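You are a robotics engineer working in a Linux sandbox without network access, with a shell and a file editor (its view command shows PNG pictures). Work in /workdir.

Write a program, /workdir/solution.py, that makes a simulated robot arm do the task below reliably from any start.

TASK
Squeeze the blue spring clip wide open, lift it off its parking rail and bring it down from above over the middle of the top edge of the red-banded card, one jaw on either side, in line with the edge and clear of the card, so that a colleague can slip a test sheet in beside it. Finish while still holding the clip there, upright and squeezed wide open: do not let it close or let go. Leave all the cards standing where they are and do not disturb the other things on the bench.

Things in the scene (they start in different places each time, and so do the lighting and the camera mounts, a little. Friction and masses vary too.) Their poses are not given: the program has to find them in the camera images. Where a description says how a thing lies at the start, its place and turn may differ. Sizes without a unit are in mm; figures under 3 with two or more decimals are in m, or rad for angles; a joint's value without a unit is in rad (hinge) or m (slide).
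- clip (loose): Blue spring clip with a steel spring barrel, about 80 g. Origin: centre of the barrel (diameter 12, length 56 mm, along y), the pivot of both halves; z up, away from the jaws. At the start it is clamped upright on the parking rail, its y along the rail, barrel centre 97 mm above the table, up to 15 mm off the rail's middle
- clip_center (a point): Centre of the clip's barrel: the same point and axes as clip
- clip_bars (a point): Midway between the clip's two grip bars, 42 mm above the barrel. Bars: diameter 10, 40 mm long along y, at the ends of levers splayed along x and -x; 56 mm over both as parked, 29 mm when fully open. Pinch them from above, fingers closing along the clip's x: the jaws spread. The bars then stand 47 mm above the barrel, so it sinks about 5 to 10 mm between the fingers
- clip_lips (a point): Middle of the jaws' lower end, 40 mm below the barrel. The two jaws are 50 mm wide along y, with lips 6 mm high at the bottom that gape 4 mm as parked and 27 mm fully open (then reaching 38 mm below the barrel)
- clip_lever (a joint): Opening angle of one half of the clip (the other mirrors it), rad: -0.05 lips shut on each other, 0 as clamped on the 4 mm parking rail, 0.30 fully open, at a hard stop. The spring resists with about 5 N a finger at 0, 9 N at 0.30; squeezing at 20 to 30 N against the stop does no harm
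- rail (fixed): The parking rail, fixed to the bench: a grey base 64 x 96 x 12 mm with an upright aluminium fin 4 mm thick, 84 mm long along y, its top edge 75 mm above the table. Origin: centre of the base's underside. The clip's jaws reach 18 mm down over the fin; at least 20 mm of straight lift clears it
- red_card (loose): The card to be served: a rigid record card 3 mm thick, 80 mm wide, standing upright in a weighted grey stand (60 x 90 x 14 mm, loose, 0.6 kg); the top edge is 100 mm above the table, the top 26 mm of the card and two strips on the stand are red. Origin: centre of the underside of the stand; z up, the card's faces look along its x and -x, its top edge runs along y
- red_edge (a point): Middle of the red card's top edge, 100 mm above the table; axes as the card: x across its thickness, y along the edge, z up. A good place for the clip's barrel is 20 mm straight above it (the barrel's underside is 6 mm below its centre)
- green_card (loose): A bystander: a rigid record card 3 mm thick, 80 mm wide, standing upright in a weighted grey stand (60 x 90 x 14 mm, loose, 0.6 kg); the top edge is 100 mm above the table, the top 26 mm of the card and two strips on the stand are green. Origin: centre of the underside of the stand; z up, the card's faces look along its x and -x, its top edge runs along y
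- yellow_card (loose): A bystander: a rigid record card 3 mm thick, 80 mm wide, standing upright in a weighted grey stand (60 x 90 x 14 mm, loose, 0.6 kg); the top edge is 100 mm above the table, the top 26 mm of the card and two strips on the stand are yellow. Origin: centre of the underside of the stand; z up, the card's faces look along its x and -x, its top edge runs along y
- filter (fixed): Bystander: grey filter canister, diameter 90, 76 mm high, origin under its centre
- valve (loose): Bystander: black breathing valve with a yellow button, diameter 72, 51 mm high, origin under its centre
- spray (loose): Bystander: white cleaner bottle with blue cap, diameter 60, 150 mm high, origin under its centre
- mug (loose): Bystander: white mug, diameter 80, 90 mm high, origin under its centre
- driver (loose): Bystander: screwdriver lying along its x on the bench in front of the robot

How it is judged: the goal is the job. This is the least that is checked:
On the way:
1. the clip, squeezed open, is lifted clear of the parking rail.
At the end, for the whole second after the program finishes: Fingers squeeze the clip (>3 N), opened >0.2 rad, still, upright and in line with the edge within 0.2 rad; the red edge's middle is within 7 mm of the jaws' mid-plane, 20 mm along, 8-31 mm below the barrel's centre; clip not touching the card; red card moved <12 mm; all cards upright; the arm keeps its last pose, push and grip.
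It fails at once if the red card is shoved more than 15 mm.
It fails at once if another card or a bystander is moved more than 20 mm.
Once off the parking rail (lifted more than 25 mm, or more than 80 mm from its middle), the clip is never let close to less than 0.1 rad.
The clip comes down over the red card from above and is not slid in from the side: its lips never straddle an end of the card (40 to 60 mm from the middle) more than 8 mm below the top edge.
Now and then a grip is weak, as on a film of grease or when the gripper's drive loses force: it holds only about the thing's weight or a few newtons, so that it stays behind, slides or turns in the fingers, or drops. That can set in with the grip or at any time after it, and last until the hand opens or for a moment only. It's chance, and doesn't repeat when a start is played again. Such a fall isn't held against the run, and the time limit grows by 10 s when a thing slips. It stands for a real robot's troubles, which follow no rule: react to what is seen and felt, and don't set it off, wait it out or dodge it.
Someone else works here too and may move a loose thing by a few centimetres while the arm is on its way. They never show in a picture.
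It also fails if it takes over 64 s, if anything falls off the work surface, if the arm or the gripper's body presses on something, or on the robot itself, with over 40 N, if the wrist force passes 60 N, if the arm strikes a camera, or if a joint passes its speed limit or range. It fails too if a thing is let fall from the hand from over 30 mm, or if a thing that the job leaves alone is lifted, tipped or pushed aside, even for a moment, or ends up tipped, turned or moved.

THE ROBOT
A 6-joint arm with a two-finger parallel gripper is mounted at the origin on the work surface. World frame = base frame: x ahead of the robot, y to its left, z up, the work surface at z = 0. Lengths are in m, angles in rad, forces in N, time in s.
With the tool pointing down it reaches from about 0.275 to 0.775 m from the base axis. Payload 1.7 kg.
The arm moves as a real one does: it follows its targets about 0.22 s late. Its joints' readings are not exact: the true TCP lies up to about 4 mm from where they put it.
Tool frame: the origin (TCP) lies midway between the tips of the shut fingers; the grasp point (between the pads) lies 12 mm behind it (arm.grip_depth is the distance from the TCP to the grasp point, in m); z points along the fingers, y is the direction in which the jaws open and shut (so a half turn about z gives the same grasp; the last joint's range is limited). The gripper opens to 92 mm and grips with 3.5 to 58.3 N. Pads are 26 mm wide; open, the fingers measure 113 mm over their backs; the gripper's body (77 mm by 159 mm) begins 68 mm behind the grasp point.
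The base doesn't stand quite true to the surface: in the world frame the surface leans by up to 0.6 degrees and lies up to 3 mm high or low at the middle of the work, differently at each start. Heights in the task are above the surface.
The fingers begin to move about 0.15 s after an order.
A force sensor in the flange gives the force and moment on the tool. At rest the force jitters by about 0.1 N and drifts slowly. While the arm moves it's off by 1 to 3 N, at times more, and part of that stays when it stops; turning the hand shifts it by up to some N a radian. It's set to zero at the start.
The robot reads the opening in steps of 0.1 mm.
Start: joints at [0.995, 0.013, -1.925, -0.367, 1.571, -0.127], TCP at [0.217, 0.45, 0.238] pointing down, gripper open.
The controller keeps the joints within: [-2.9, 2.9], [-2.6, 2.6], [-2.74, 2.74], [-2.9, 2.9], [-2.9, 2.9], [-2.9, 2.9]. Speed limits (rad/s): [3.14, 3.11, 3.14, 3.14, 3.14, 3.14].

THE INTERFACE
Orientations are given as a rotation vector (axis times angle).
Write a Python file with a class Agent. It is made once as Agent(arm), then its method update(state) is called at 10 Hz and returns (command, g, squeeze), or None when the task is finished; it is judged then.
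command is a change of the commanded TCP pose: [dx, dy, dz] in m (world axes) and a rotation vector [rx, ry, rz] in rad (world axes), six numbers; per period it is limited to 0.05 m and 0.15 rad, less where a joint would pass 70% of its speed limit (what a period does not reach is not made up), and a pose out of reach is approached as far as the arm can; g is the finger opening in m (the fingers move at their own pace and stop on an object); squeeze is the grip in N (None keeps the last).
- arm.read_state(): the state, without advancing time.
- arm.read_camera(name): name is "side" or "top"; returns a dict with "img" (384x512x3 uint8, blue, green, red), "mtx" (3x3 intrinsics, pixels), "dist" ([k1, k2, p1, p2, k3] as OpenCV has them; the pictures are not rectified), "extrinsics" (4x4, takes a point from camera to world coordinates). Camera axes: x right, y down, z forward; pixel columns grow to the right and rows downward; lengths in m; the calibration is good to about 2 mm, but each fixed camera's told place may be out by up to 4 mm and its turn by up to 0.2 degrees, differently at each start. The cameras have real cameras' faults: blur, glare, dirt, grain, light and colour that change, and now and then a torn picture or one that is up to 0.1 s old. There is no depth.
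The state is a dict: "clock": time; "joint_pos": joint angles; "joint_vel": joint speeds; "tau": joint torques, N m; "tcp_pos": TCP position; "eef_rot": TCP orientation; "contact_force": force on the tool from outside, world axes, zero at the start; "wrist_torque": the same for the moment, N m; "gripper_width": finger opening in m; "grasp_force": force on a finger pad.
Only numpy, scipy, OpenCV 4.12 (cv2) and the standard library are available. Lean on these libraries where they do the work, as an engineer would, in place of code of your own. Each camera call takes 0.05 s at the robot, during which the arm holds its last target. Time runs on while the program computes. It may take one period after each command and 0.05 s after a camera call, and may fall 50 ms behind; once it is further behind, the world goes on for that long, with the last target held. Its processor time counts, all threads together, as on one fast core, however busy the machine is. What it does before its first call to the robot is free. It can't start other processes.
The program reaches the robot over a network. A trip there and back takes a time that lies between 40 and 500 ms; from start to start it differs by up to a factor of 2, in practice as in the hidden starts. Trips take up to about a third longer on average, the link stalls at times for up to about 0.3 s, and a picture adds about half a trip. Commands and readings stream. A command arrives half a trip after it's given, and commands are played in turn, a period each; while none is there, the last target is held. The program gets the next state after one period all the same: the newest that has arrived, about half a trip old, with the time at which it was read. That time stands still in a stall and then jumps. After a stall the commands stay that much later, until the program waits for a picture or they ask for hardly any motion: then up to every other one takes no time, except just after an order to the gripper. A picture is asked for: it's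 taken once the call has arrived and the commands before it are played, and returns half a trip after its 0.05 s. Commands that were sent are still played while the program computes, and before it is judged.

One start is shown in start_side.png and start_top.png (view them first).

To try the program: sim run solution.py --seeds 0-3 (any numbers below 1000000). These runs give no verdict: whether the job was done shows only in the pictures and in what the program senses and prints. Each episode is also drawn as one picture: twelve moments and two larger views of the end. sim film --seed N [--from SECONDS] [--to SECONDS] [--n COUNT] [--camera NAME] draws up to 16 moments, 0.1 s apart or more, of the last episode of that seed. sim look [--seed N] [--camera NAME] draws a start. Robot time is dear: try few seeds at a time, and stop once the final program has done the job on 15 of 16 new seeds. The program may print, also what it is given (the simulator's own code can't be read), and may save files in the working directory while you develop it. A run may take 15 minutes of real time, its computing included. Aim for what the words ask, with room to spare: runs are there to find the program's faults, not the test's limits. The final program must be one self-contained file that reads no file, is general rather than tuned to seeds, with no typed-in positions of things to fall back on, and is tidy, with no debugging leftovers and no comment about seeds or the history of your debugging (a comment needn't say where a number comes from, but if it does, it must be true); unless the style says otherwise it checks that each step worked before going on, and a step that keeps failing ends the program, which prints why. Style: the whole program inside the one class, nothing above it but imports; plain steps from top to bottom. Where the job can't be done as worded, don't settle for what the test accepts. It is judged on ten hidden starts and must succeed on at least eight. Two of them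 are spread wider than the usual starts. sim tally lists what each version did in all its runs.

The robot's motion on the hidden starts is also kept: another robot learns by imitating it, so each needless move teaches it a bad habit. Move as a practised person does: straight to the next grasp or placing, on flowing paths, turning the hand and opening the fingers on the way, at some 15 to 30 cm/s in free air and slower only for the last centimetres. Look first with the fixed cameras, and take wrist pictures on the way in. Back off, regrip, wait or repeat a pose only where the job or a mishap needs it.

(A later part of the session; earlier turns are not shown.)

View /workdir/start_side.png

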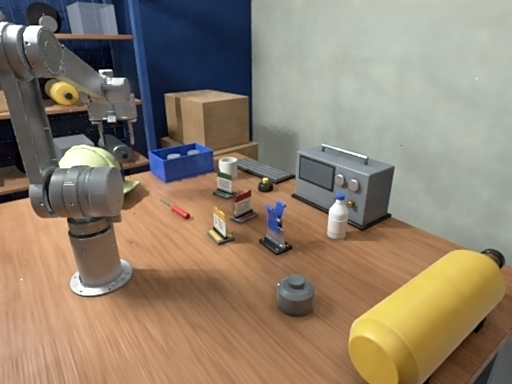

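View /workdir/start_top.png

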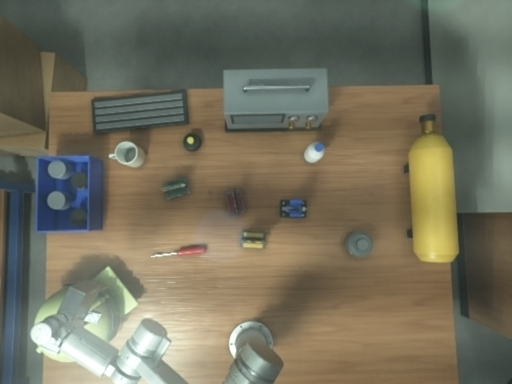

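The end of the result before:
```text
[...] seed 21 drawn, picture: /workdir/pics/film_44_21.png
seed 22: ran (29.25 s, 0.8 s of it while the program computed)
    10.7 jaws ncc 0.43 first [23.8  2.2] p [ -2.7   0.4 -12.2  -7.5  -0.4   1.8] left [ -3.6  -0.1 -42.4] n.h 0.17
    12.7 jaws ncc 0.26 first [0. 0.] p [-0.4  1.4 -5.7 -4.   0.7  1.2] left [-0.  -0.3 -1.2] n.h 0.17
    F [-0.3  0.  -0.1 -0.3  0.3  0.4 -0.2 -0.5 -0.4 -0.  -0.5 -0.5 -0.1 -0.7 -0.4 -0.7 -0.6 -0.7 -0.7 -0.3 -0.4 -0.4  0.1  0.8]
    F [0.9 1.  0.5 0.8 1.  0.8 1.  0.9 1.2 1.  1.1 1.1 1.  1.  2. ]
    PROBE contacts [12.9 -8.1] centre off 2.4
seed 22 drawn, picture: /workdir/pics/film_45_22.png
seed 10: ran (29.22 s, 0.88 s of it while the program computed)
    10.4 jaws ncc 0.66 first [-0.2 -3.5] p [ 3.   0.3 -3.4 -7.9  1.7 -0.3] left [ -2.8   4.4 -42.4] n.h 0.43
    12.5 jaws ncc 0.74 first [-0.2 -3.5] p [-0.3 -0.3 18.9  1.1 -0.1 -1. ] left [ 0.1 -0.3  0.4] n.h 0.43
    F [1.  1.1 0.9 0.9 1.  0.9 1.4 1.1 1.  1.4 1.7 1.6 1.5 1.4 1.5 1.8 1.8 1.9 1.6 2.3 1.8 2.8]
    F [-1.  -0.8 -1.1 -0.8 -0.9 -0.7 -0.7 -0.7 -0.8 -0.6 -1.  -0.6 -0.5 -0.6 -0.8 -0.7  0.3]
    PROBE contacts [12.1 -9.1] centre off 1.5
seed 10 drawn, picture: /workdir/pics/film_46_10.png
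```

```bash
cd /workdir; grep -hE "cap|file" o3 o21 o22 o10; python - <<'E'
import pickle,numpy as np,re
from scipy.spatial.transform import Rotation as R
np.set_printoptions(precision=2,suppress=True)
for o in('o3','o21','o22','o10'):
    t=open(o).read(); f=re.search(r'file (\S+)',t)[1]; c=float(re.search(r'off (\S+)',t)[1])
    s=pickle.load(open(f'd/r_{f}.pkl','rb'))['log'][-1][0]; n=R.from_rotvec(s['eef_rot']).apply([0,1,0])
    print(o,s['tcp_pos'],n,'card is at',c*n, 'q6',s['joint_pos'][5])
E
```

```text
    6.1 cap [ 0.4 -3.4  0. ] 1.30
    11.6 cap [ 3.  -2.8  0. ] 1.33
    file 537_-354
    5.2 cap [2.6 1.8 0. ] 1.34
    10.2 cap [6.2 2.2 0. ] 1.24
    file 570_-167
    5.2 cap [-1.8 -4.   0. ] 1.45
    10.7 cap [ 2.2 -2.2  0. ] 1.45
    file 587_-220
    5.3 cap [-1.4 -2.8  0. ] 1.54
    10.4 cap [ 1.4 -2.8  0. ] 1.47
    file 512_-284
o3 [0.44 0.02 0.15] [ 0.61  0.79 -0.  ] card is at [-1.71 -2.22  0.  ] q6 -2.574799617906109
o21 [0.57 0.19 0.15] [0.67 0.74 0.  ] card is at [2.29 2.51 0.  ] q6 -2.1851386032914384
o22 [0.44 0.28 0.15] [ 0.57  0.82 -0.  ] card is at [ 1.37  1.97 -0.  ] q6 -2.0826023926405797
o10 [0.42 0.12 0.15] [ 0.79  0.61 -0.  ] card is at [ 1.19  0.91 -0.  ] q6 -2.0958172333046527
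```

```bash
cd /workdir; cat > mkfault.py <<'E'
import sys
t=open('dbg.py').read()+'''
Dbg=Agent
class Agent(Dbg):
    MODE=%r
    n=0; done=False
    def shifted(s,ref,at,d):
        v,m=ref; px=np.rint(s.project(v,at+d)-s.project(v,at)).astype(int)[::-1]
        return dict(v,log=np.roll(v['log'],px,(0,1))),np.roll(m,px,(0,1))
    def fake_card(s,d):
        d=np.array(d); s.card_view=s.shifted(s.card_view,s.edge,d); s.edge=s.edge+d; s.card_above=s.card_above+d; s.card_beside=s.card_beside+d
    def survey(s):
        super().survey()
        if s.MODE=='early': s.fake_card([.025,-.02,0])
        if s.MODE=='clip':
            d=.02*np.array([-np.sin(s.clip_yaw),np.cos(s.clip_yaw),0]); s.clip_view=s.shifted(s.clip_view,s.clip_at,d); s.clip_at=s.clip_at+d
    def update(s,st):
        r=super().update(st)
        if r is None: return r
        c,g,f=r
        if s.MODE=='late' and g==0 and not s.done: s.fake_card([.012,.016,0]); s.done=True
        if s.MODE=='weak' and not s.done:
            if g==0: f=6.; s.n=1
            elif s.n: s.done=True
        if s.MODE=='behind' and not s.done and getattr(s,'had',0):
            s.n+=1; g=.07; s.done=s.n>7
            if s.n<3: c=c*0+r[0]
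        if s.MODE=='dip' and getattr(s,'had',0):
            s.n+=1
            if 12<s.n<15: f=6.
        return c,g,f
'''
for m in('early','late','clip','weak','behind','dip'): open(f'f_{m}.py','w').write(t%m if 0 else t.replace('MODE=%r','MODE=%r'%m))
E
python mkfault.py; i=24; for m in early late clip weak behind dip; do echo == $m; sim run f_$m.py --seeds $i | grep -v -E "printed|search|side moving"; i=$((i+1)); done
```

```text
== early
seed 24: ran (18.08 s, 1.2 s of it while the program computed)
  peaks (forces smoothed over 0.04 s; joint_speed as a share of its limit): {'wrist_N': 1.93, 'joint_speed': 0.29}
    0.6 clip [132.7  99.6  85.4]
    0.6 parked [ 538.7 -224.8    0.7   -1.5   -0. ] [ 535.9 -238.    -6.8   -0.6   -0. ] 0.78
    5.3 moved? zero 0.99 max 0.99 n 669
    5.3 cap [-4.   4.2  0. ] 1.37
    9.7 moved? zero -0.14 max 0.98 n 442
    The red card may have moved: looking again.
    14.5 moved? zero 0.99 max 0.99 n 935
    14.5 cap [-3.4  3.6  0. ] 1.18
    14.5 jaws ncc 0.70 first [6.5 0.2] p [ 1.7 -2.6  7.5 -1.9  2.1 -2.7] left [ -0.6   2.4 -39.6] n.h 0.45
    16.5 moved? zero 0.99 max 0.99 n 664
    16.5 jaws ncc 0.63 first [ 3.4 -3.1] p [ 1.1 -0.7 -2.3  2.6  0.  -2. ] left [-0.3  0.9  0.4] n.h 0.46
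    Done: the open clip is held over the red card's edge.
    file 538_-224
seed 24 drawn, picture: /workdir/pics/film_47_24.png
1 run
== late
seed 25: ran (19.66 s, 1.05 s of it while the program computed)
  peaks (forces smoothed over 0.04 s; joint_speed as a share of its limit): {'wrist_N': 1.93, 'joint_speed': 0.28}
    0.7 clip [131.4  90.4]
    0.7 parked [ 538.6 -345.4 3005.1   -7.7    0. ] [ 545.4 -343.8 3004.6   -7.7    0. ] 0.78
    5.8 moved? zero 0.99 max 0.99 n 712
    5.8 moved? zero 0.98 max 0.98 n 987
    5.8 cap [-2.4 -0.2  0. ] 1.48
    11.0 moved? zero 0.14 max 0.99 n 921
    The red card may have moved: looking again.
    15.9 moved? zero 0.99 max 0.99 n 923
    15.9 cap [-0.8 -2.4  0. ] 0.97
    15.9 jaws ncc 0.67 first [-3.2  0.2] p [-2.9  1.8 -0.7 -5.6 -3.4 -0.6] left [  0.4   0.2 -43.9] n.h 0.29
    18.1 moved? zero 0.99 max 0.99 n 652
    18.1 jaws ncc 0.74 first [-0.3 -6.5] p [-0.5 -1.6  7.5 -5.  -1.  -0.5] left [ 0.  -0.5  1.6] n.h 0.29
    Done: the open clip is held over the red card's edge.
    file 538_-345
seed 25 drawn, picture: /workdir/pics/film_48_25.png
1 run
== clip
seed 26: ran (19.33 s, 1.61 s of it while the program computed)
  peaks (forces smoothed over 0.04 s; joint_speed as a share of its limit): {'wrist_N': 1.67, 'joint_speed': 0.35}
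    0.6 clip [139.  103.7]
    0.6 parked [ 432.3 -305.2  212.    -3.6   -0. ] [ 436.9 -309.8  199.9   -1.8    0. ] 0.92
    5.3 moved? zero 0.26 max 0.84 n 789
    The clip has moved: looking again.
    7.5 clip [138.]
    7.5 parked [ 432.6 -304.3  220.8   -4.4    0. ] [ 437.8 -309.4  215.1   -2.4   -1. ] 0.88
    9.9 moved? zero 0.97 max 0.97 n 788
    9.9 moved? zero 0.96 max 0.96 n 713
    9.9 cap [-5.8  0.2  0. ] 1.48
    15.7 moved? zero 0.96 max 0.96 n 689
    15.7 cap [-3.  -4.4  0. ] 1.28
    15.7 jaws ncc 0.76 first [-0. -0.] p [ 1.3  4.1 -0.6 -1.3  0.6  2.7] left [  3.4   5.4 -46. ] n.h 0.23
    17.8 moved? zero 0.93 max 0.93 n 490
    17.8 jaws ncc 0.73 first [-0.3 -4. ] p [ -0.9  -0.3 -16.3   7.8  -0.8   2.5] left [-0.2 -0.8  0.1] n.h 0.22
    Done: the open clip is held over the red card's edge.
    file 432_-305
seed 26 drawn, picture: /workdir/pics/film_49_26.png
1 run
== weak
seed 27: ran (18.58 s, 0.95 s of it while the program computed)
  peaks (forces smoothed over 0.04 s; joint_speed as a share of its limit): {'wrist_N': 1.8, 'joint_speed': 0.25}
    0.7 clip [129.6  92.9  91.7]
    0.7 parked [ 589.6 -133.  2965.5    8.    -0. ] [ 583.1 -131.8 2971.1    8.5   -0. ] 0.75
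    5.1 moved? zero 0.98 max 0.98 n 526
    5.1 moved? zero 0.99 max 0.99 n 584
    5.1 cap [ 4.  -3.8  0. ] 1.46
    The grip did not hold: taking the clip again.
    9.9 moved? zero 0.97 max 0.97 n 526
    9.9 moved? zero 0.99 max 0.99 n 584
    9.9 cap [ 4.  -3.8  0. ] 1.45
    11.3 grip w 81.0 f 0.0 [ 585.8 -129.4  121.3] [-0.1  1.7  0.5]
    11.4 grip w 59.4 f 0.0 [ 585.8 -129.3  120.8] [-0.2  1.3  0.2]
    11.5 grip w 35.7 f 8.4 [ 585.6 -129.3  120.4] [ 0.2  1.2 -0.7]
    11.6 grip w 27.6 f 30.0 [ 585.5 -129.2  120. ] [ 0.1  1.1 -0.4]
    14.9 moved? zero 0.99 max 0.99 n 561
    14.9 cap [ 5.6 -3.   0. ] 1.41
    14.9 jaws ncc 0.44 first [11.5  7.1] p [ 0.3  0.9 28.2 -0.6  2.7 -1.4] left [  1.9   0.7 -43.1] n.h 0.91
    17.0 moved? zero 0.99 max 0.99 n 425
    17.0 jaws ncc 0.55 first [ 7.4 -0.3] p [-0.1 -1.2 -6.8 18.2  2.2 -0.1] left [-0.1  0.1  1.2] n.h 0.91
    Done: the open clip is held over the red card's edge.
    file 589_-133
seed 27 drawn, picture: /workdir/pics/film_50_27.png
1 run
== behind
seed 28: ran (17.75 s, 0.86 s of it while the program computed)
  peaks (forces smoothed over 0.04 s; joint_speed as a share of its limit): {'wrist_N': 1.83, 'joint_speed': 0.43}
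    0.5 clip [125.6  88.5  92.9]
    0.5 parked [ 599.9  -81.9 2675.8   -5.6    0. ] [ 603.   -81.8 2674.9   -6.3    0. ] 0.70
    4.7 moved? zero 0.99 max 0.99 n 407
    4.7 moved? zero 1.00 max 1.00 n 615
    4.7 cap [-0.4  1.   0. ] 1.41
    The grip gave way: squeezing harder.
    6.7 grip w 36.6 f 7.4 [600.3 -83.  119.4] [ 0.3  0.2 -0.4]
    6.8 grip w 60.4 f 0.0 [598.8 -82.7 119.1] [0.1 0.3 0.2]
    6.9 grip w 68.8 f 0.0 [598.3 -82.5 126.5] [-0.3 -0.4 -1.3]
    7.5 grip w 62.6 f 0.0 [600.2 -83.  157. ] [ 0.1  0.3 -0. ]
    7.6 grip w 36.8 f 0.0 [600.3 -83.1 157.4] [-0.4 -0.3  0.3]
    7.7 grip w 10.6 f 0.0 [600.3 -83.  157.6] [-0.5 -0.2  0.3]
    The grip did not hold: taking the clip again.
    9.5 moved? zero 0.95 max 0.95 n 402
    9.5 moved? zero 1.00 max 1.00 n 611
    9.5 cap [-0.4  0.6  0. ] 1.43
    10.9 grip w 71.1 f 0.0 [600.7 -81.7 121. ] [-0.  -0.   0.5]
    11.0 grip w 46.7 f 6.8 [600.6 -81.7 120.6] [-0.  -0.2 -0.1]
    11.1 grip w 27.6 f 30.0 [600.3 -81.6 120.1] [-0.1 -0.1 -0.2]
    14.2 moved? zero 1.00 max 1.00 n 662
    14.2 cap [ 0.4 -0.8  0. ] 1.43
    14.2 jaws ncc 0.76 first [-0.  0.] p [ -2.5   0.4 -16.8   5.   -2.6  -0.9] left [ -0.3  -1.1 -42.9] n.h 0.59
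    16.2 moved? zero 0.99 max 0.99 n 457
    16.2 jaws ncc 0.71 first [ 4.  -3.7] p [ 1.1 -2.4 11.4  2.2 -0.5 -0.5] left [0.1 0.8 2.6] n.h 0.59
    Done: the open clip is held over the red card's edge.
    file 599_-81
seed 28 drawn, picture: /workdir/pics/film_51_28.png
1 run
== dip
seed 29: ran (14.62 s, 0.92 s of it while the program computed)
  peaks (forces smoothed over 0.04 s; joint_speed as a share of its limit): {'wrist_N': 1.71, 'joint_speed': 0.35}
    0.8 clip [134.5  96.3  92.2]
    0.8 parked [ 475.2 -149.3 2882.7  -10.8   -0. ] [ 475.8 -152.4 2892.   -13.9   -0. ] 0.82
    5.3 moved? zero 0.99 max 0.99 n 539
    5.3 moved? zero 0.99 max 0.99 n 560
    5.3 cap [ 0.8 -1.2  0. ] 1.36
    7.2 grip w 27.6 f 30.0 [ 474.1 -148.7  119.8] [-0.8  0.2 -0.8]
    The grip gave way: squeezing harder.
    8.7 grip w 48.8 f 6.2 [443.  -61.3 233.8] [ 0.6 -0.   0.2]
    8.9 grip w 27.6 f 30.0 [431.9 -35.  219.5] [ 0.7 -1.7 -0.5]
    9.2 grip w 26.6 f 50.0 [427.5 -26.5 196.5] [ 0.7 -0.9 -0.6]
    10.8 moved? zero 0.99 max 0.99 n 535
    10.8 cap [ 1.  -0.8  0. ] 1.28
    10.8 jaws ncc 0.39 first [0. 0.] p [  4.4   2.6   8.  -12.6   0.9   2.7] left [  2.    1.2 -44.1] n.h 0.99
    13.0 moved? zero 0.99 max 0.99 n 475
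    13.0 jaws ncc 0.52 first [-3.1  3.4] p [ 1.1  0.2 -5.3  0.3 -0.   2.1] left [ 0.9  0.3 -0.4] n.h 0.99
    Done: the open clip is held over the red card's edge.
    file 475_-149
seed 29 drawn, picture: /workdir/pics/film_52_29.png
1 run
```

```bash
cd /workdir; cat dbg.py > f_sunk.py; cat >> f_sunk.py <<'E'
Dbg=Agent
class Agent(Dbg):
    done=False
    def carry_to_card(s):
        if not s.done:
            s.done=True
            yield from s.glide([s.leg(-.013*s.UP,speed=.03)]); yield from s.wait(5); s.opening=.082; yield from s.wait(6); return False
        return (yield from super().carry_to_card())
E
sed "s/MODE='dip'/MODE='drop'/; s/if s.MODE=='dip' and/if s.MODE=='drop' and/; s/if 12<s.n<15: f=6./if 9<s.n<14: g=.08/" f_dip.py > f_drop.py
(sim run f_sunk.py --seeds 30; sim run f_drop.py --seeds 31) | grep -v -E "printed|side moving"; sed -n 1,385p solution.py
```

```text
seed 30: ran (25.43 s, 1.44 s of it while the program computed)
  peaks (forces smoothed over 0.04 s; joint_speed as a share of its limit): {'wrist_N': 21.56, 'joint_speed': 0.39}
    0.7 search [37.8 90.8 79.7 65.6 72.8]
    0.7 clip [133.7  96.8  89.3]
    0.7 parked [ 409.2 -298.    94.   -14.3   -0. ] [ 413.  -298.4   84.9  -12.6   -0. ] 0.85
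    0.7 search [86.6 35.5 49.3 38.1 36.7]
    5.5 moved? zero 1.00 max 1.00 n 824
    5.5 moved? zero 1.00 max 1.00 n 328
    5.5 cap [-1.4 -2.8  0. ] 1.47
    The grip did not hold: taking the clip again.
    11.4 moved? zero 0.62 max 0.96 n 822
    The clip has moved: looking again.
    13.7 search [89.9]
    13.7 clip [131.9]
    13.7 parked [ 409.4 -295.6   96.3  -16.7   -0. ] [ 413.7 -297.7   79.3  -13.8  -15.4] 0.82
    16.1 moved? zero 1.00 max 1.00 n 822
    16.1 moved? zero 1.00 max 1.00 n 246
    16.1 cap [-1.8 -3.   0. ] 1.47
    17.5 grip w 81.6 f 0.0 [ 411.3 -292.6  105.6] [-0.7 -0.4  0.1]
    17.6 grip w 65.6 f 0.0 [ 411.3 -292.7  105.2] [-0.9 -0.6  0.1]
    17.7 grip w 40.3 f 14.5 [ 412.1 -293.1  106. ] [-2.   5.9 30.2]
    17.8 grip w 27.6 f 30.0 [ 414.1 -294.   107.8] [-0.7  0.7 12. ]
    21.8 moved? zero 1.00 max 1.00 n 488
    21.8 cap [-2.  -4.6  0. ] 1.49
    21.8 jaws ncc 0.81 first [-3.6  3.8] p [ -4.2   4.4 -26.4   6.5  -0.4   1.9] left [ -1.8  -2.9 -46.7] n.h 0.94
    23.9 moved? zero 1.00 max 1.00 n 395
    23.9 jaws ncc 0.74 first [0.1 3.7] p [-0.   0.5  9.1 16.6  2.1 -2.2] left [ 0.   0.1 -0.7] n.h 0.94
    Done: the open clip is held over the red card's edge.
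    file 409_-298
seed 30 drawn, picture: /workdir/pics/film_53_30.png
1 run
seed 31: ran (27.65 s, 1.12 s of it while the program computed)
  peaks (forces smoothed over 0.04 s; joint_speed as a share of its limit): {'wrist_N': 1.72, 'joint_speed': 0.43}
    0.6 search [92.4 43.5 79.6 30.5 76.2]
    0.6 clip [133.7  94.   97.8]
    0.6 parked [ 422.9 -179.5 3088.2  -10.6    0. ] [ 415.4 -183.1 3102.6  -12.6   -0. ] 0.86
    0.6 search [77.9 33.8 26.2 13.5 13.7]
    5.0 moved? zero 0.85 max 0.85 n 631
    5.0 moved? zero 0.85 max 0.85 n 295
    5.0 cap [ 3.2 -1.8  0. ] 1.51
    The grip gave way: squeezing harder.
    7.9 grip w 28.7 f 9.7 [ 428.5 -164.9  227.7] [-0.6 -0.3 -0.8]
    8.1 grip w 52.3 f 4.8 [ 435.3 -152.6  232.3] [-1.3  0.8  0.8]
    8.1 grip w 73.8 f 0.0 [ 441.6 -142.1  235. ] [-1.1 -0.9  0.7]
    8.2 grip w 79.4 f 0.0 [ 449.1 -129.4  235.8] [-0.3 -0.7  1.1]
    8.3 grip w 77.9 f 0.0 [ 453.6 -121.5  235.7] [-0.5  0.2 -0.1]
    8.4 grip w 55.3 f 0.0 [ 456.2 -116.6  235.6] [ 0.3 -0.6 -0.1]
    8.6 grip w 29.3 f 0.0 [ 457.3 -114.4  235.6] [-0.7 -0.6 -0.1]
    8.7 grip w 5.7 f 0.0 [ 458.  -112.9  235.3] [-0.  -0.6 -0.4]
    The grip did not hold: taking the clip again.
    11.3 moved? zero 0.04 max 0.28 n 624
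    The clip has moved: looking again.
    13.7 search [82.6]
    13.7 clip [114.4]
    13.7 parked [ 425.5 -160.5 3139.3    5.8   -0. ] [ 450.2  -91.3 3158.7    6.2  -21. ] 0.74
    16.2 moved? zero 0.93 max 0.93 n 406
    16.2 cap [ 3.6 -1.4  0. ] 1.51
    17.6 grip w 78.9 f 0.0 [ 422.1 -158.6   99.7] [-1.7 -0.3 -0.2]
    17.6 grip w 61.4 f 0.0 [ 422.2 -158.6   99.4] [-1.4 -0.2 -0.1]
    17.8 grip w 33.4 f 0.0 [ 422.1 -158.6   99.1] [-1.4 -0.3  0.1]
    17.9 grip w 7.9 f 0.0 [ 422.1 -158.6   99. ] [-1.2 -0.1  0.1]
    The grip did not hold: taking the clip again.
    20.1 moved? zero 0.92 max 0.92 n 405
    20.1 cap [ 4.  -1.4  0. ] 1.52
    21.5 grip w 78.9 f 0.0 [ 422.  -158.7  100.3] [-1.6  0.8  0.2]
    21.6 grip w 57.3 f 0.0 [ 421.9 -158.9   99.9] [-1.7  0.6  0.4]
    21.7 grip w 33.4 f 0.0 [ 421.8 -159.    99.6] [-1.6  0.8  0.1]
    21.8 grip w 7.9 f 0.0 [ 421.7 -159.    99.4] [-1.6  0.9  0.2]
    The grip did not hold: taking the clip again.
    23.9 moved? zero 0.93 max 0.93 n 405
    23.9 cap [ 3.8 -1.2  0. ] 1.53
    25.3 grip w 78.9 f 0.0 [ 422.3 -158.7  100.4] [-1.4  0.3  0.1]
    25.4 grip w 57.3 f 0.0 [ 422.3 -158.6  100. ] [-1.5  0.3 -0. ]
    25.5 grip w 33.4 f 0.0 [ 422.3 -158.6   99.7] [-1.5 -0.  -0. ]
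    25.6 grip w 6.8 f 0.0 [ 422.2 -158.6   99.5] [-1.6  0.1  0.1]
    The grip did not hold: taking the clip again.
    Stopped: the clip could not be squeezed open and lifted
    file 422_-179
seed 31 drawn, picture: /workdir/pics/film_54_31.png
1 run
import cv2
import numpy as np
from scipy import ndimage
from scipy.spatial.transform import Rotation


class Agent:
    """Squeezes the clip open, lifts it off its rail and holds it over the red card's top edge.

    Things are located by fitting box models to the pictures. The cameras and the arm each err by
    several millimetres, so the last alignment compares things within one picture: the wrist with
    the card from above, and the jaws with the card from the side.
    """

    EDGE_Z = 0.100          # top edge of a card
    BARREL_Z = 0.097        # barrel of the parked clip
    GRIP_RISE = 0.023       # fingertips above the barrel when they close
    SINK = 0.007            # the barrel sinks this far as the clip opens
    THROAT = 0.020          # where the card's edge belongs, below the barrel
    HOVER = 0.042           # the throat waits this far above the edge
    CARRY_Z = 0.235         # fingertip height at which the jaws pass over the tallest bystander
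    CAP_HEIGHT = 0.267      # round cap on the wrist, on the tool axis, above the TCP
    CAP_RADIUS = 0.0222
    SHOULDER = 0.063        # the tool passes this far beside the base axis
    OPEN = 0.082
    SQUEEZE = 30.0
    FIRM_SQUEEZE = 50.0     # only once the clip has slipped
    SPEED = 0.29
    TURN_SPEED = 1.1
    TRIES = 4
    UP = np.array([0.0, 0.0, 1.0])

    # ------------------------------------------------------------------ the job

    def __init__(self, arm):
        self.arm = arm
        self.build_models()
        self.state = arm.read_state()
        self.pos, self.rot = self.state["tcp_pos"], Rotation.from_rotvec(self.state["eef_rot"])
        self.opening, self.squeeze = self.OPEN, self.SQUEEZE
        self.camera_error = np.zeros(3)     # where the top camera sees a point, less where the arm has it
        self.steps = self.job()

    def update(self, state):
        self.state = state
        try:
            return next(self.steps, None)
        except RuntimeError as why:
            print("Stopped:", why)
            return None

    def job(self):
        self.survey()
        yield from self.pick_clip()
        yield from self.place_clip()
        print("Done: the open clip is held over the red card's edge.")

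    def survey(self):
        """Find the clip and the red card before the arm gets in the way."""
        for _ in range(self.TRIES):
            top, side = self.look("top"), self.look("side")
            self.top_eye = top["eye"]
            if self.find_clip(top, side) and self.find_card(top, side, self.parked_clip):
                return
        raise RuntimeError("the clip and the red card could not both be found")

    def pick_clip(self):
        """Take the clip by its bars, squeeze it open and carry it to above the card."""
        for _ in range(self.TRIES + 1):
            # Go above the clip and make sure that things are still where they were seen.
            yaw = self.grip_yaw()
            yield from self.travel(self.clip_at + (self.GRIP_RISE + 0.05) * self.UP, self.facing(yaw), 0.0)
            yield from self.wait(1)
            side, top = self.look("side"), self.look_at_rest("top")
            if self.has_moved(self.clip_view, side, self.hand()):
                print("The clip has moved: looking again.")
                yield from self.step_aside(self.clip_at)
                if not self.find_clip(self.look("top"), self.look("side"), self.clip_at):
                    raise RuntimeError("the clip is no longer standing on its rail")
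                continue
            in_front = np.vstack([self.hand(), self.parked_clip])
            if self.has_moved(self.card_view, side, in_front):
                print("The red card has moved: looking again.")
                self.find_card(top, side, in_front)

            # Come down centred on the bars, or the clip would lean in the fingers.
            self.measure_camera_error(top)
            shift = self.clip_at - self.camera_error + self.GRIP_RISE * self.UP - self.pos
            yield from self.glide([self.leg(shift * [1, 1, 0], speed=0.05), self.leg(shift * self.UP, speed=0.11)])
            yield from self.wait(1)

            # Squeeze, and lift off towards the card.
            self.throat = np.array([0, 0, self.GRIP_RISE + self.SINK + self.THROAT])
            self.clip_in_hand = self.facing(0).inv()
            if (yield from self.squeeze_clip()) and (yield from self.carry_to_card()):
                return
            print("The grip did not hold: taking the clip again.")
            self.opening, self.squeeze = self.OPEN, self.SQUEEZE
            yield from self.wait(4)
        raise RuntimeError("the clip could not be squeezed open and lifted")

    def place_clip(self):
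        """From just above the card, line the jaws up with the edge and lower them over it."""
        for _ in range(self.TRIES + 1):
            yield from self.wait(3)
            top, side = self.look_at_rest("top"), self.look_at_rest("side")
            if self.has_moved(self.card_view, side, self.held_clip(), if_hidden=True):
                print("The red card may have moved: looking again.")
                yield from self.step_aside(self.edge)
                if not self.find_card(self.look("top"), self.look("side"), self.held_clip()):
                    raise RuntimeError("the red card cannot be found again")
            elif self.holding():
                self.measure_camera_error(top)
                self.fit_card_beside(side, self.held_clip())
                self.sight_jaws(side)
                if (yield from self.lower_onto_edge()):
                    return
                print("The clip did not settle over the edge: rising to try again.")
            if not (yield from self.carry_to_card()):
                raise RuntimeError("the clip has dropped out of the hand")
        raise RuntimeError("the clip could not be lined up over the card")

    def squeeze_clip(self):
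        """Close the fingers. True once the clip is wide open between them."""
        self.opening = 0.0
        for _ in range(16):
            yield from self.wait(1)
            if self.holding() or self.hand_empty():
                break
        return self.holding()

    def holding(self):
        return 0.024 < self.state["gripper_width"] < 0.033 and self.state["grasp_force"] > 10

    def hand_empty(self):
        return self.state["gripper_width"] < 0.003

    def carry_to_card(self):
        """Bring the jaws above the edge, minding the grip. False if the clip has left the hand."""
        for _ in range(self.TRIES):
            goal, rot = self.pose_on_edge()
            if (yield from self.travel(goal + self.HOVER * self.UP, rot, self.CARRY_Z, self.holding)):
                return True
            print("The grip gave way: squeezing harder.")
            self.squeeze = self.FIRM_SQUEEZE
            if not (yield from self.squeeze_clip()):
                break
        if not self.hand_empty():
            raise RuntimeError("the clip has slipped in the fingers and cannot be held open")
        return False

    def lower_onto_edge(self):
        """Centre the jaws, come straight down, and confirm the fit in the side picture."""
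        rest = self.state["contact_force"]

        def free():
            return self.holding() and np.linalg.norm(self.state["contact_force"] - rest) < 7

        for _ in range(self.TRIES):
            goal, rot = self.pose_on_edge()
            across = self.leg((goal - self.pos) * [1, 1, 0], rot, speed=0.05)
            down = self.leg((goal - self.pos) * self.UP, speed=0.06, start=across["length"] - 0.4)
            if not ((yield from self.glide([across, down], free)) and (yield from self.wait(3, free))):
                return False
            side = self.look_at_rest("side")
            if not free() or self.has_moved(self.card_view, side, self.held_clip()):
                return False
            if np.all(np.abs(self.sight_jaws(side)) < [0.003, 0.008, 0.005, 0.1]):
                return True
        return False

    def step_aside(self, thing):
        """Swing the arm just out of the top camera's line of sight to a thing."""
        eye, wrist_z = self.top_eye, self.CARRY_Z + 0.17
        clear = thing + 0.21 * np.cross(thing, self.UP) / np.hypot(*thing[:2])
        goal = np.append((eye + (clear - eye) * (eye[2] - wrist_z) / (eye[2] - thing[2]))[:2], self.CARRY_Z)
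        swing = Rotation.from_rotvec((self.last_joint(0, goal) - self.last_joint(0, self.pos)) * self.UP)
        yield from self.travel(goal, swing * self.rot, self.CARRY_Z)
        yield from self.wait(2)

    # ------------------------------------------------------------------ moving

    def facing(self, yaw):
        """The hand pointing down, its fingers closing along the given heading."""
        return Rotation.from_euler("yz", [np.pi, yaw - np.pi / 2])

    def yaw(self):
        """The heading along which the fingers close, counted on with the last joint."""
        closing = self.rot.apply([0, 1, 0])
        yaw = np.arctan2(closing[1], closing[0])
        return yaw + 2 * np.pi * np.round(self.last_joint(yaw, self.pos) / (2 * np.pi))

    def pose_on_edge(self):
        """The hand's pose that has the clip upright and in line, with the edge in its throat."""
        yaw = self.wrist_yaw(self.card_above[2], self.edge, self.yaw())
        rot = Rotation.from_rotvec(yaw * self.UP) * self.clip_in_hand.inv()
        return self.edge - rot.apply(self.throat), rot

    def wrist_yaw(self, heading, place, near):
        """Of the headings a half turn apart, the one closest to `near` that the last joint can reach."""
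        options = heading + np.pi * np.arange(-3, 3)
        options = options[np.abs(self.last_joint(options, place)) < 2.75]
        return options[np.argmin(np.abs(options - near))]

    def last_joint(self, yaw, place):
        """The last joint's angle with the hand pointing down at a place."""
        return np.arctan2(place[1], place[0]) - np.arcsin(self.SHOULDER / np.hypot(*place[:2])) - yaw - np.pi / 2

    def grip_yaw(self):
        """Of the two ways to take the clip, the one with less turning over the whole job."""
        def turning(yaw):
            return abs(yaw - self.yaw()) + 1.5 * abs(self.wrist_yaw(self.card_above[2], self.edge, yaw) - yaw)
        return min((self.wrist_yaw(self.clip_yaw, self.clip_at, near) for near in (-5, 5)), key=turning)

    def leg(self, shift, rot=None, speed=SPEED, start=0.0):
        """A smooth stretch of motion: by `shift` and, if given, round to `rot`."""
        turn = np.zeros(3) if rot is None else (rot * self.rot.inv()).as_rotvec()
        cruise = max(np.linalg.norm(shift) / speed, np.linalg.norm(turn) / self.TURN_SPEED)
        ramp = np.clip(cruise, 0.2, 0.45)
        return dict(start=start, length=max(cruise, ramp) + ramp, ramp=ramp, change=np.r_[shift, turn])

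    def travel(self, goal, rot, height, ok=None):
        """Rise, cross and come down in one flowing move; a long crossing is made above `height`."""
        shift = goal - self.pos
        peak = max(goal[2], self.pos[2], height if np.hypot(*shift[:2]) > 0.03 else 0)
        rise = self.leg((peak - self.pos[2]) * self.UP, speed=0.22)
        cross = self.leg(shift * [1, 1, 0], rot, start=0.55 * rise["length"] if peak > self.pos[2] + 0.02 else 0)
        drop = self.leg((goal[2] - peak) * self.UP, speed=0.15)
        drop["start"] = cross["start"] + max(0, cross["length"] + 0.2 - drop["length"])
        return (yield from self.glide([rise, cross, drop], ok))

    def glide(self, legs, ok=None):
        """Play overlapping legs. Stops early, returning False, when `ok` no longer holds."""
        times = np.arange(0.05, max(leg["start"] + leg["length"] for leg in legs), 0.1)
        commands = np.zeros((len(times), 6))
        for leg in legs:
            from_an_end = np.minimum(times - leg["start"], leg["start"] + leg["length"] - times)
            pace = np.sin(np.pi / 2 * np.clip(from_an_end / leg["ramp"], 0, 1)) ** 2
            commands += np.outer(pace / pace.sum(), leg["change"])
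        for command in commands:
            self.pos = self.pos + command[:3]
            self.rot = Rotation.from_rotvec(command[3:]) * self.rot
            yield command, self.opening, self.squeeze
            if ok and not ok():
                return False
        return True

    def wait(self, periods, ok=None):
        for _ in range(periods):
            yield np.zeros(6), self.opening, self.squeeze
            if ok and not ok():
                return False
        return True

    # ------------------------------------------------------------------ seeing

    def look(self, name):
        """A picture with its log-chroma and the hand's pose at that time."""
        view = dict(self.arm.read_camera(name))
        self.state = self.arm.read_state()
        view["pos"], view["rot"] = self.state["tcp_pos"], Rotation.from_rotvec(self.state["eef_rot"])
        view["still"] = np.abs(self.state["joint_vel"]).max() < 0.02
        if view["still"]:
            self.pos, self.rot = view["pos"], view["rot"]
        view["eye"] = view["extrinsics"][:3, 3]
        log = np.log(cv2.GaussianBlur(view["img"].astype(np.float32), (0, 0), 0.6) + 15)
        view["log"], view["chroma"] = log, log[..., [2, 0]] - log[..., 1:2]
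        return view

    def look_at_rest(self, name):
        for _ in range(self.TRIES):
            view = self.look(name)
            if view["still"]:
                break
        return view

    def find_clip(self, top, side, near=None):
        """Locate the clip on its rail. Parameters: barrel x, y, yaw, the rail's offset, barrel height."""
        def pose(p):
            boxes = self.rail_clip["boxes"] + np.where(self.rail_clip["first"], [0, p[3], 0], [0, 0, p[4]])
            return self.placed(boxes, [p[0], p[1], self.BARREL_Z], p[2])

        def side_match(p):
            return self.match(side, self.rail_clip, pose([*p, 0, 0]), np.append(p[:2], self.BARREL_Z), 6)

        found = self.search(top, self.rail_clip, pose, top["chroma"][..., 1], self.BARREL_Z, near)
        found = [(score + 0.5 * side_match(p)[0], p) for score, p in found if score > 0.7]
        if not found:
            return False
        seen = max(found)
        steps = [0.0015, 0.0015, 0.04, 0.0015, 0.0015]
        slides = (0, -0.012, 0.012) if near is None else (0, -0.012, 0.012, -0.024, 0.024, -0.036, 0.036)
        above = self.fit(top, self.rail_clip, pose, [[*seen[1], slide, 0] for slide in slides],
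                         steps, [1, 1, 1, 1, 1e-4])
        at = np.append(above[:2], self.BARREL_Z)
        score, at = self.match(side, self.rail_clip, pose(above), at, 6)
        if score < 0.4:
            return False
        drops = (0,) if near is None else (0, -0.008, -0.016)
        starts = [[*self.unproject(side, self.project(side, at), self.BARREL_Z + drop)[:2], *above[2:4], drop]
                  for drop in drops]
        beside = self.fit(side, self.rail_clip, pose, starts, steps, [1, 1, 0.03, 0.002, 1e-4 if near is None else 1])

        self.side_gap = beside[:2] - above[:2]
        self.clip_at = np.append(above[:2], self.BARREL_Z + beside[4])
        self.clip_yaw = above[2] + (beside[2] - above[2]) / 2
        self.parked_clip = pose(beside)
        self.clip_view = side, self.outline(side, self.parked_clip[~self.rail_clip["first"].ravel()], 1)
        return True

    def find_card(self, top, side, in_front):
        """Locate the red card as each camera sees it. Parameters: the edge's x, y, yaw."""
        bench = top["chroma"] - np.median(top["chroma"][120:280, 130:380], (0, 1))
        redness = np.minimum(bench[..., 0] + 0.2, bench[..., 1])
        seen = max(self.search(top, self.card, self.card_pose, redness, self.EDGE_Z, spot_z=0.02), default=(0, None))
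        if seen[0] < 0.58:
            return False
        self.card_above = self.fit(top, self.card, self.card_pose, [seen[1]], [0.0015, 0.0015, 0.04], rounds=12)
        self.edge = np.append(self.card_above[:2], self.EDGE_Z) - self.camera_error
        self.card_beside = self.card_above + np.append(self.side_gap, 0)
        self.fit_card_beside(side, in_front)
        return True

    def fit_card_beside(self, side, in_front):
        """Refine where the side camera sees the card, and keep the picture to compare later ones with."""
        away = (self.edge - side["eye"]) * [1, 1, 0]
        starts = [self.card_beside + k * away / np.linalg.norm(away) for k in (0, -0.009, 0.009)]
        hidden = self.outline(side, in_front, 2)
        self.card_beside = self.fit(side, self.card, self.card_pose, starts, [0.0015, 0.0015, 0.04], [1, 1, 0.03],
                                    hidden=hidden)
        self.card_view = side, self.outline(side, self.card_pose(self.card_beside), 1) & ~hidden

    def has_moved(self, earlier, view, in_front, if_hidden=False):
        """Whether a thing's patch of an earlier picture now fits better somewhere else, or nowhere."""
        then, mask = earlier
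        mask = (mask & ~self.outline(view, in_front, 3)).astype(np.uint8)
        if mask.sum() < 120:
            return if_hidden
        x, y, w, h = cv2.boundingRect(mask)
        reach = 14
        now = cv2.copyMakeBorder(view["log"], reach, reach, reach, reach, cv2.BORDER_REPLICATE)
        score = np.nan_to_num(cv2.matchTemplate(now[y:y + h + 2 * reach, x:x + w + 2 * reach],
                                                then["log"][y:y + h, x:x + w], cv2.TM_CCOEFF_NORMED,
                                                mask=mask[y:y + h, x:x + w]), posinf=0)
        return score[reach, reach] < max(0.6, score.max() - 0.03)

    def measure_camera_error(self, top):
        """Tie the top camera to the arm by where it sees the bright round cap on the wrist."""
        centre = top["pos"] - top["rot"].apply([0, 0, self.CAP_HEIGHT])
        image = cv2.GaussianBlur(np.sqrt(top["img"].astype(np.float32)), (0, 0), 0.5)
        angles = np.linspace(0, 2 * np.pi, 48, endpoint=False)
        ring = np.c_[np.cos(angles), np.sin(angles), 0 * angles]
        error = np.zeros(3)
        for step, count in ((0.001, 14), (0.0002, 6)):
            shifts = error + step * np.mgrid[-count:count + 1, -count:count + 1, :1].reshape(3, -1).T
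            inner, outer = (cv2.remap(image, self.project(top, centre + shifts[:, None] + ring * radius)
                                      .astype(np.float32), None, cv2.INTER_CUBIC)
                            for radius in (self.CAP_RADIUS - 0.0015, self.CAP_RADIUS + 0.0015))
            brighter = (inner - outer).mean(-1, keepdims=True)
            contrast = np.maximum(brighter[..., 0], 0) + np.linalg.norm(inner - outer - brighter, axis=-1)
            score = np.sqrt(contrast + 0.05).mean(1)
            error = shifts[score.argmax()]
        if score.max() > 0.7 and np.linalg.norm(error) < 0.013:
            self.camera_error = error
        self.edge = np.append(self.card_above[:2], self.EDGE_Z) - self.camera_error

    def sight_jaws(self, side):
        """Correct the aim by the jaws and the card in one side picture.

        Returns what is left to go (across the card, along it, up) and the clip's lean.
        """
        throat = self.pos + self.rot.apply(self.throat)
        clip_rot = self.rot * self.clip_in_hand
        edge_seen = np.append(self.card_beside[:2], self.EDGE_Z)
        axes = self.view_axes(side, throat)
        guess = throat + (axes @ (edge_seen - self.edge)) @ axes
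        fingers, card = self.hand()[:-2] + guess - throat, self.card_pose(self.card_beside)

        def pose(p):
            """The clip's shift in the picture, its two leans, and the fingers' shift."""
            clip = self.open_clip["boxes"] + self.THROAT * self.UP
            clip = clip @ (clip_rot * Rotation.from_rotvec([p[2], p[3], 0])).as_matrix().T + guess + p[:2] @ axes
            return np.vstack([clip, fingers + p[4:] @ axes, card])

        count = len(self.open_clip["boxes"])
```

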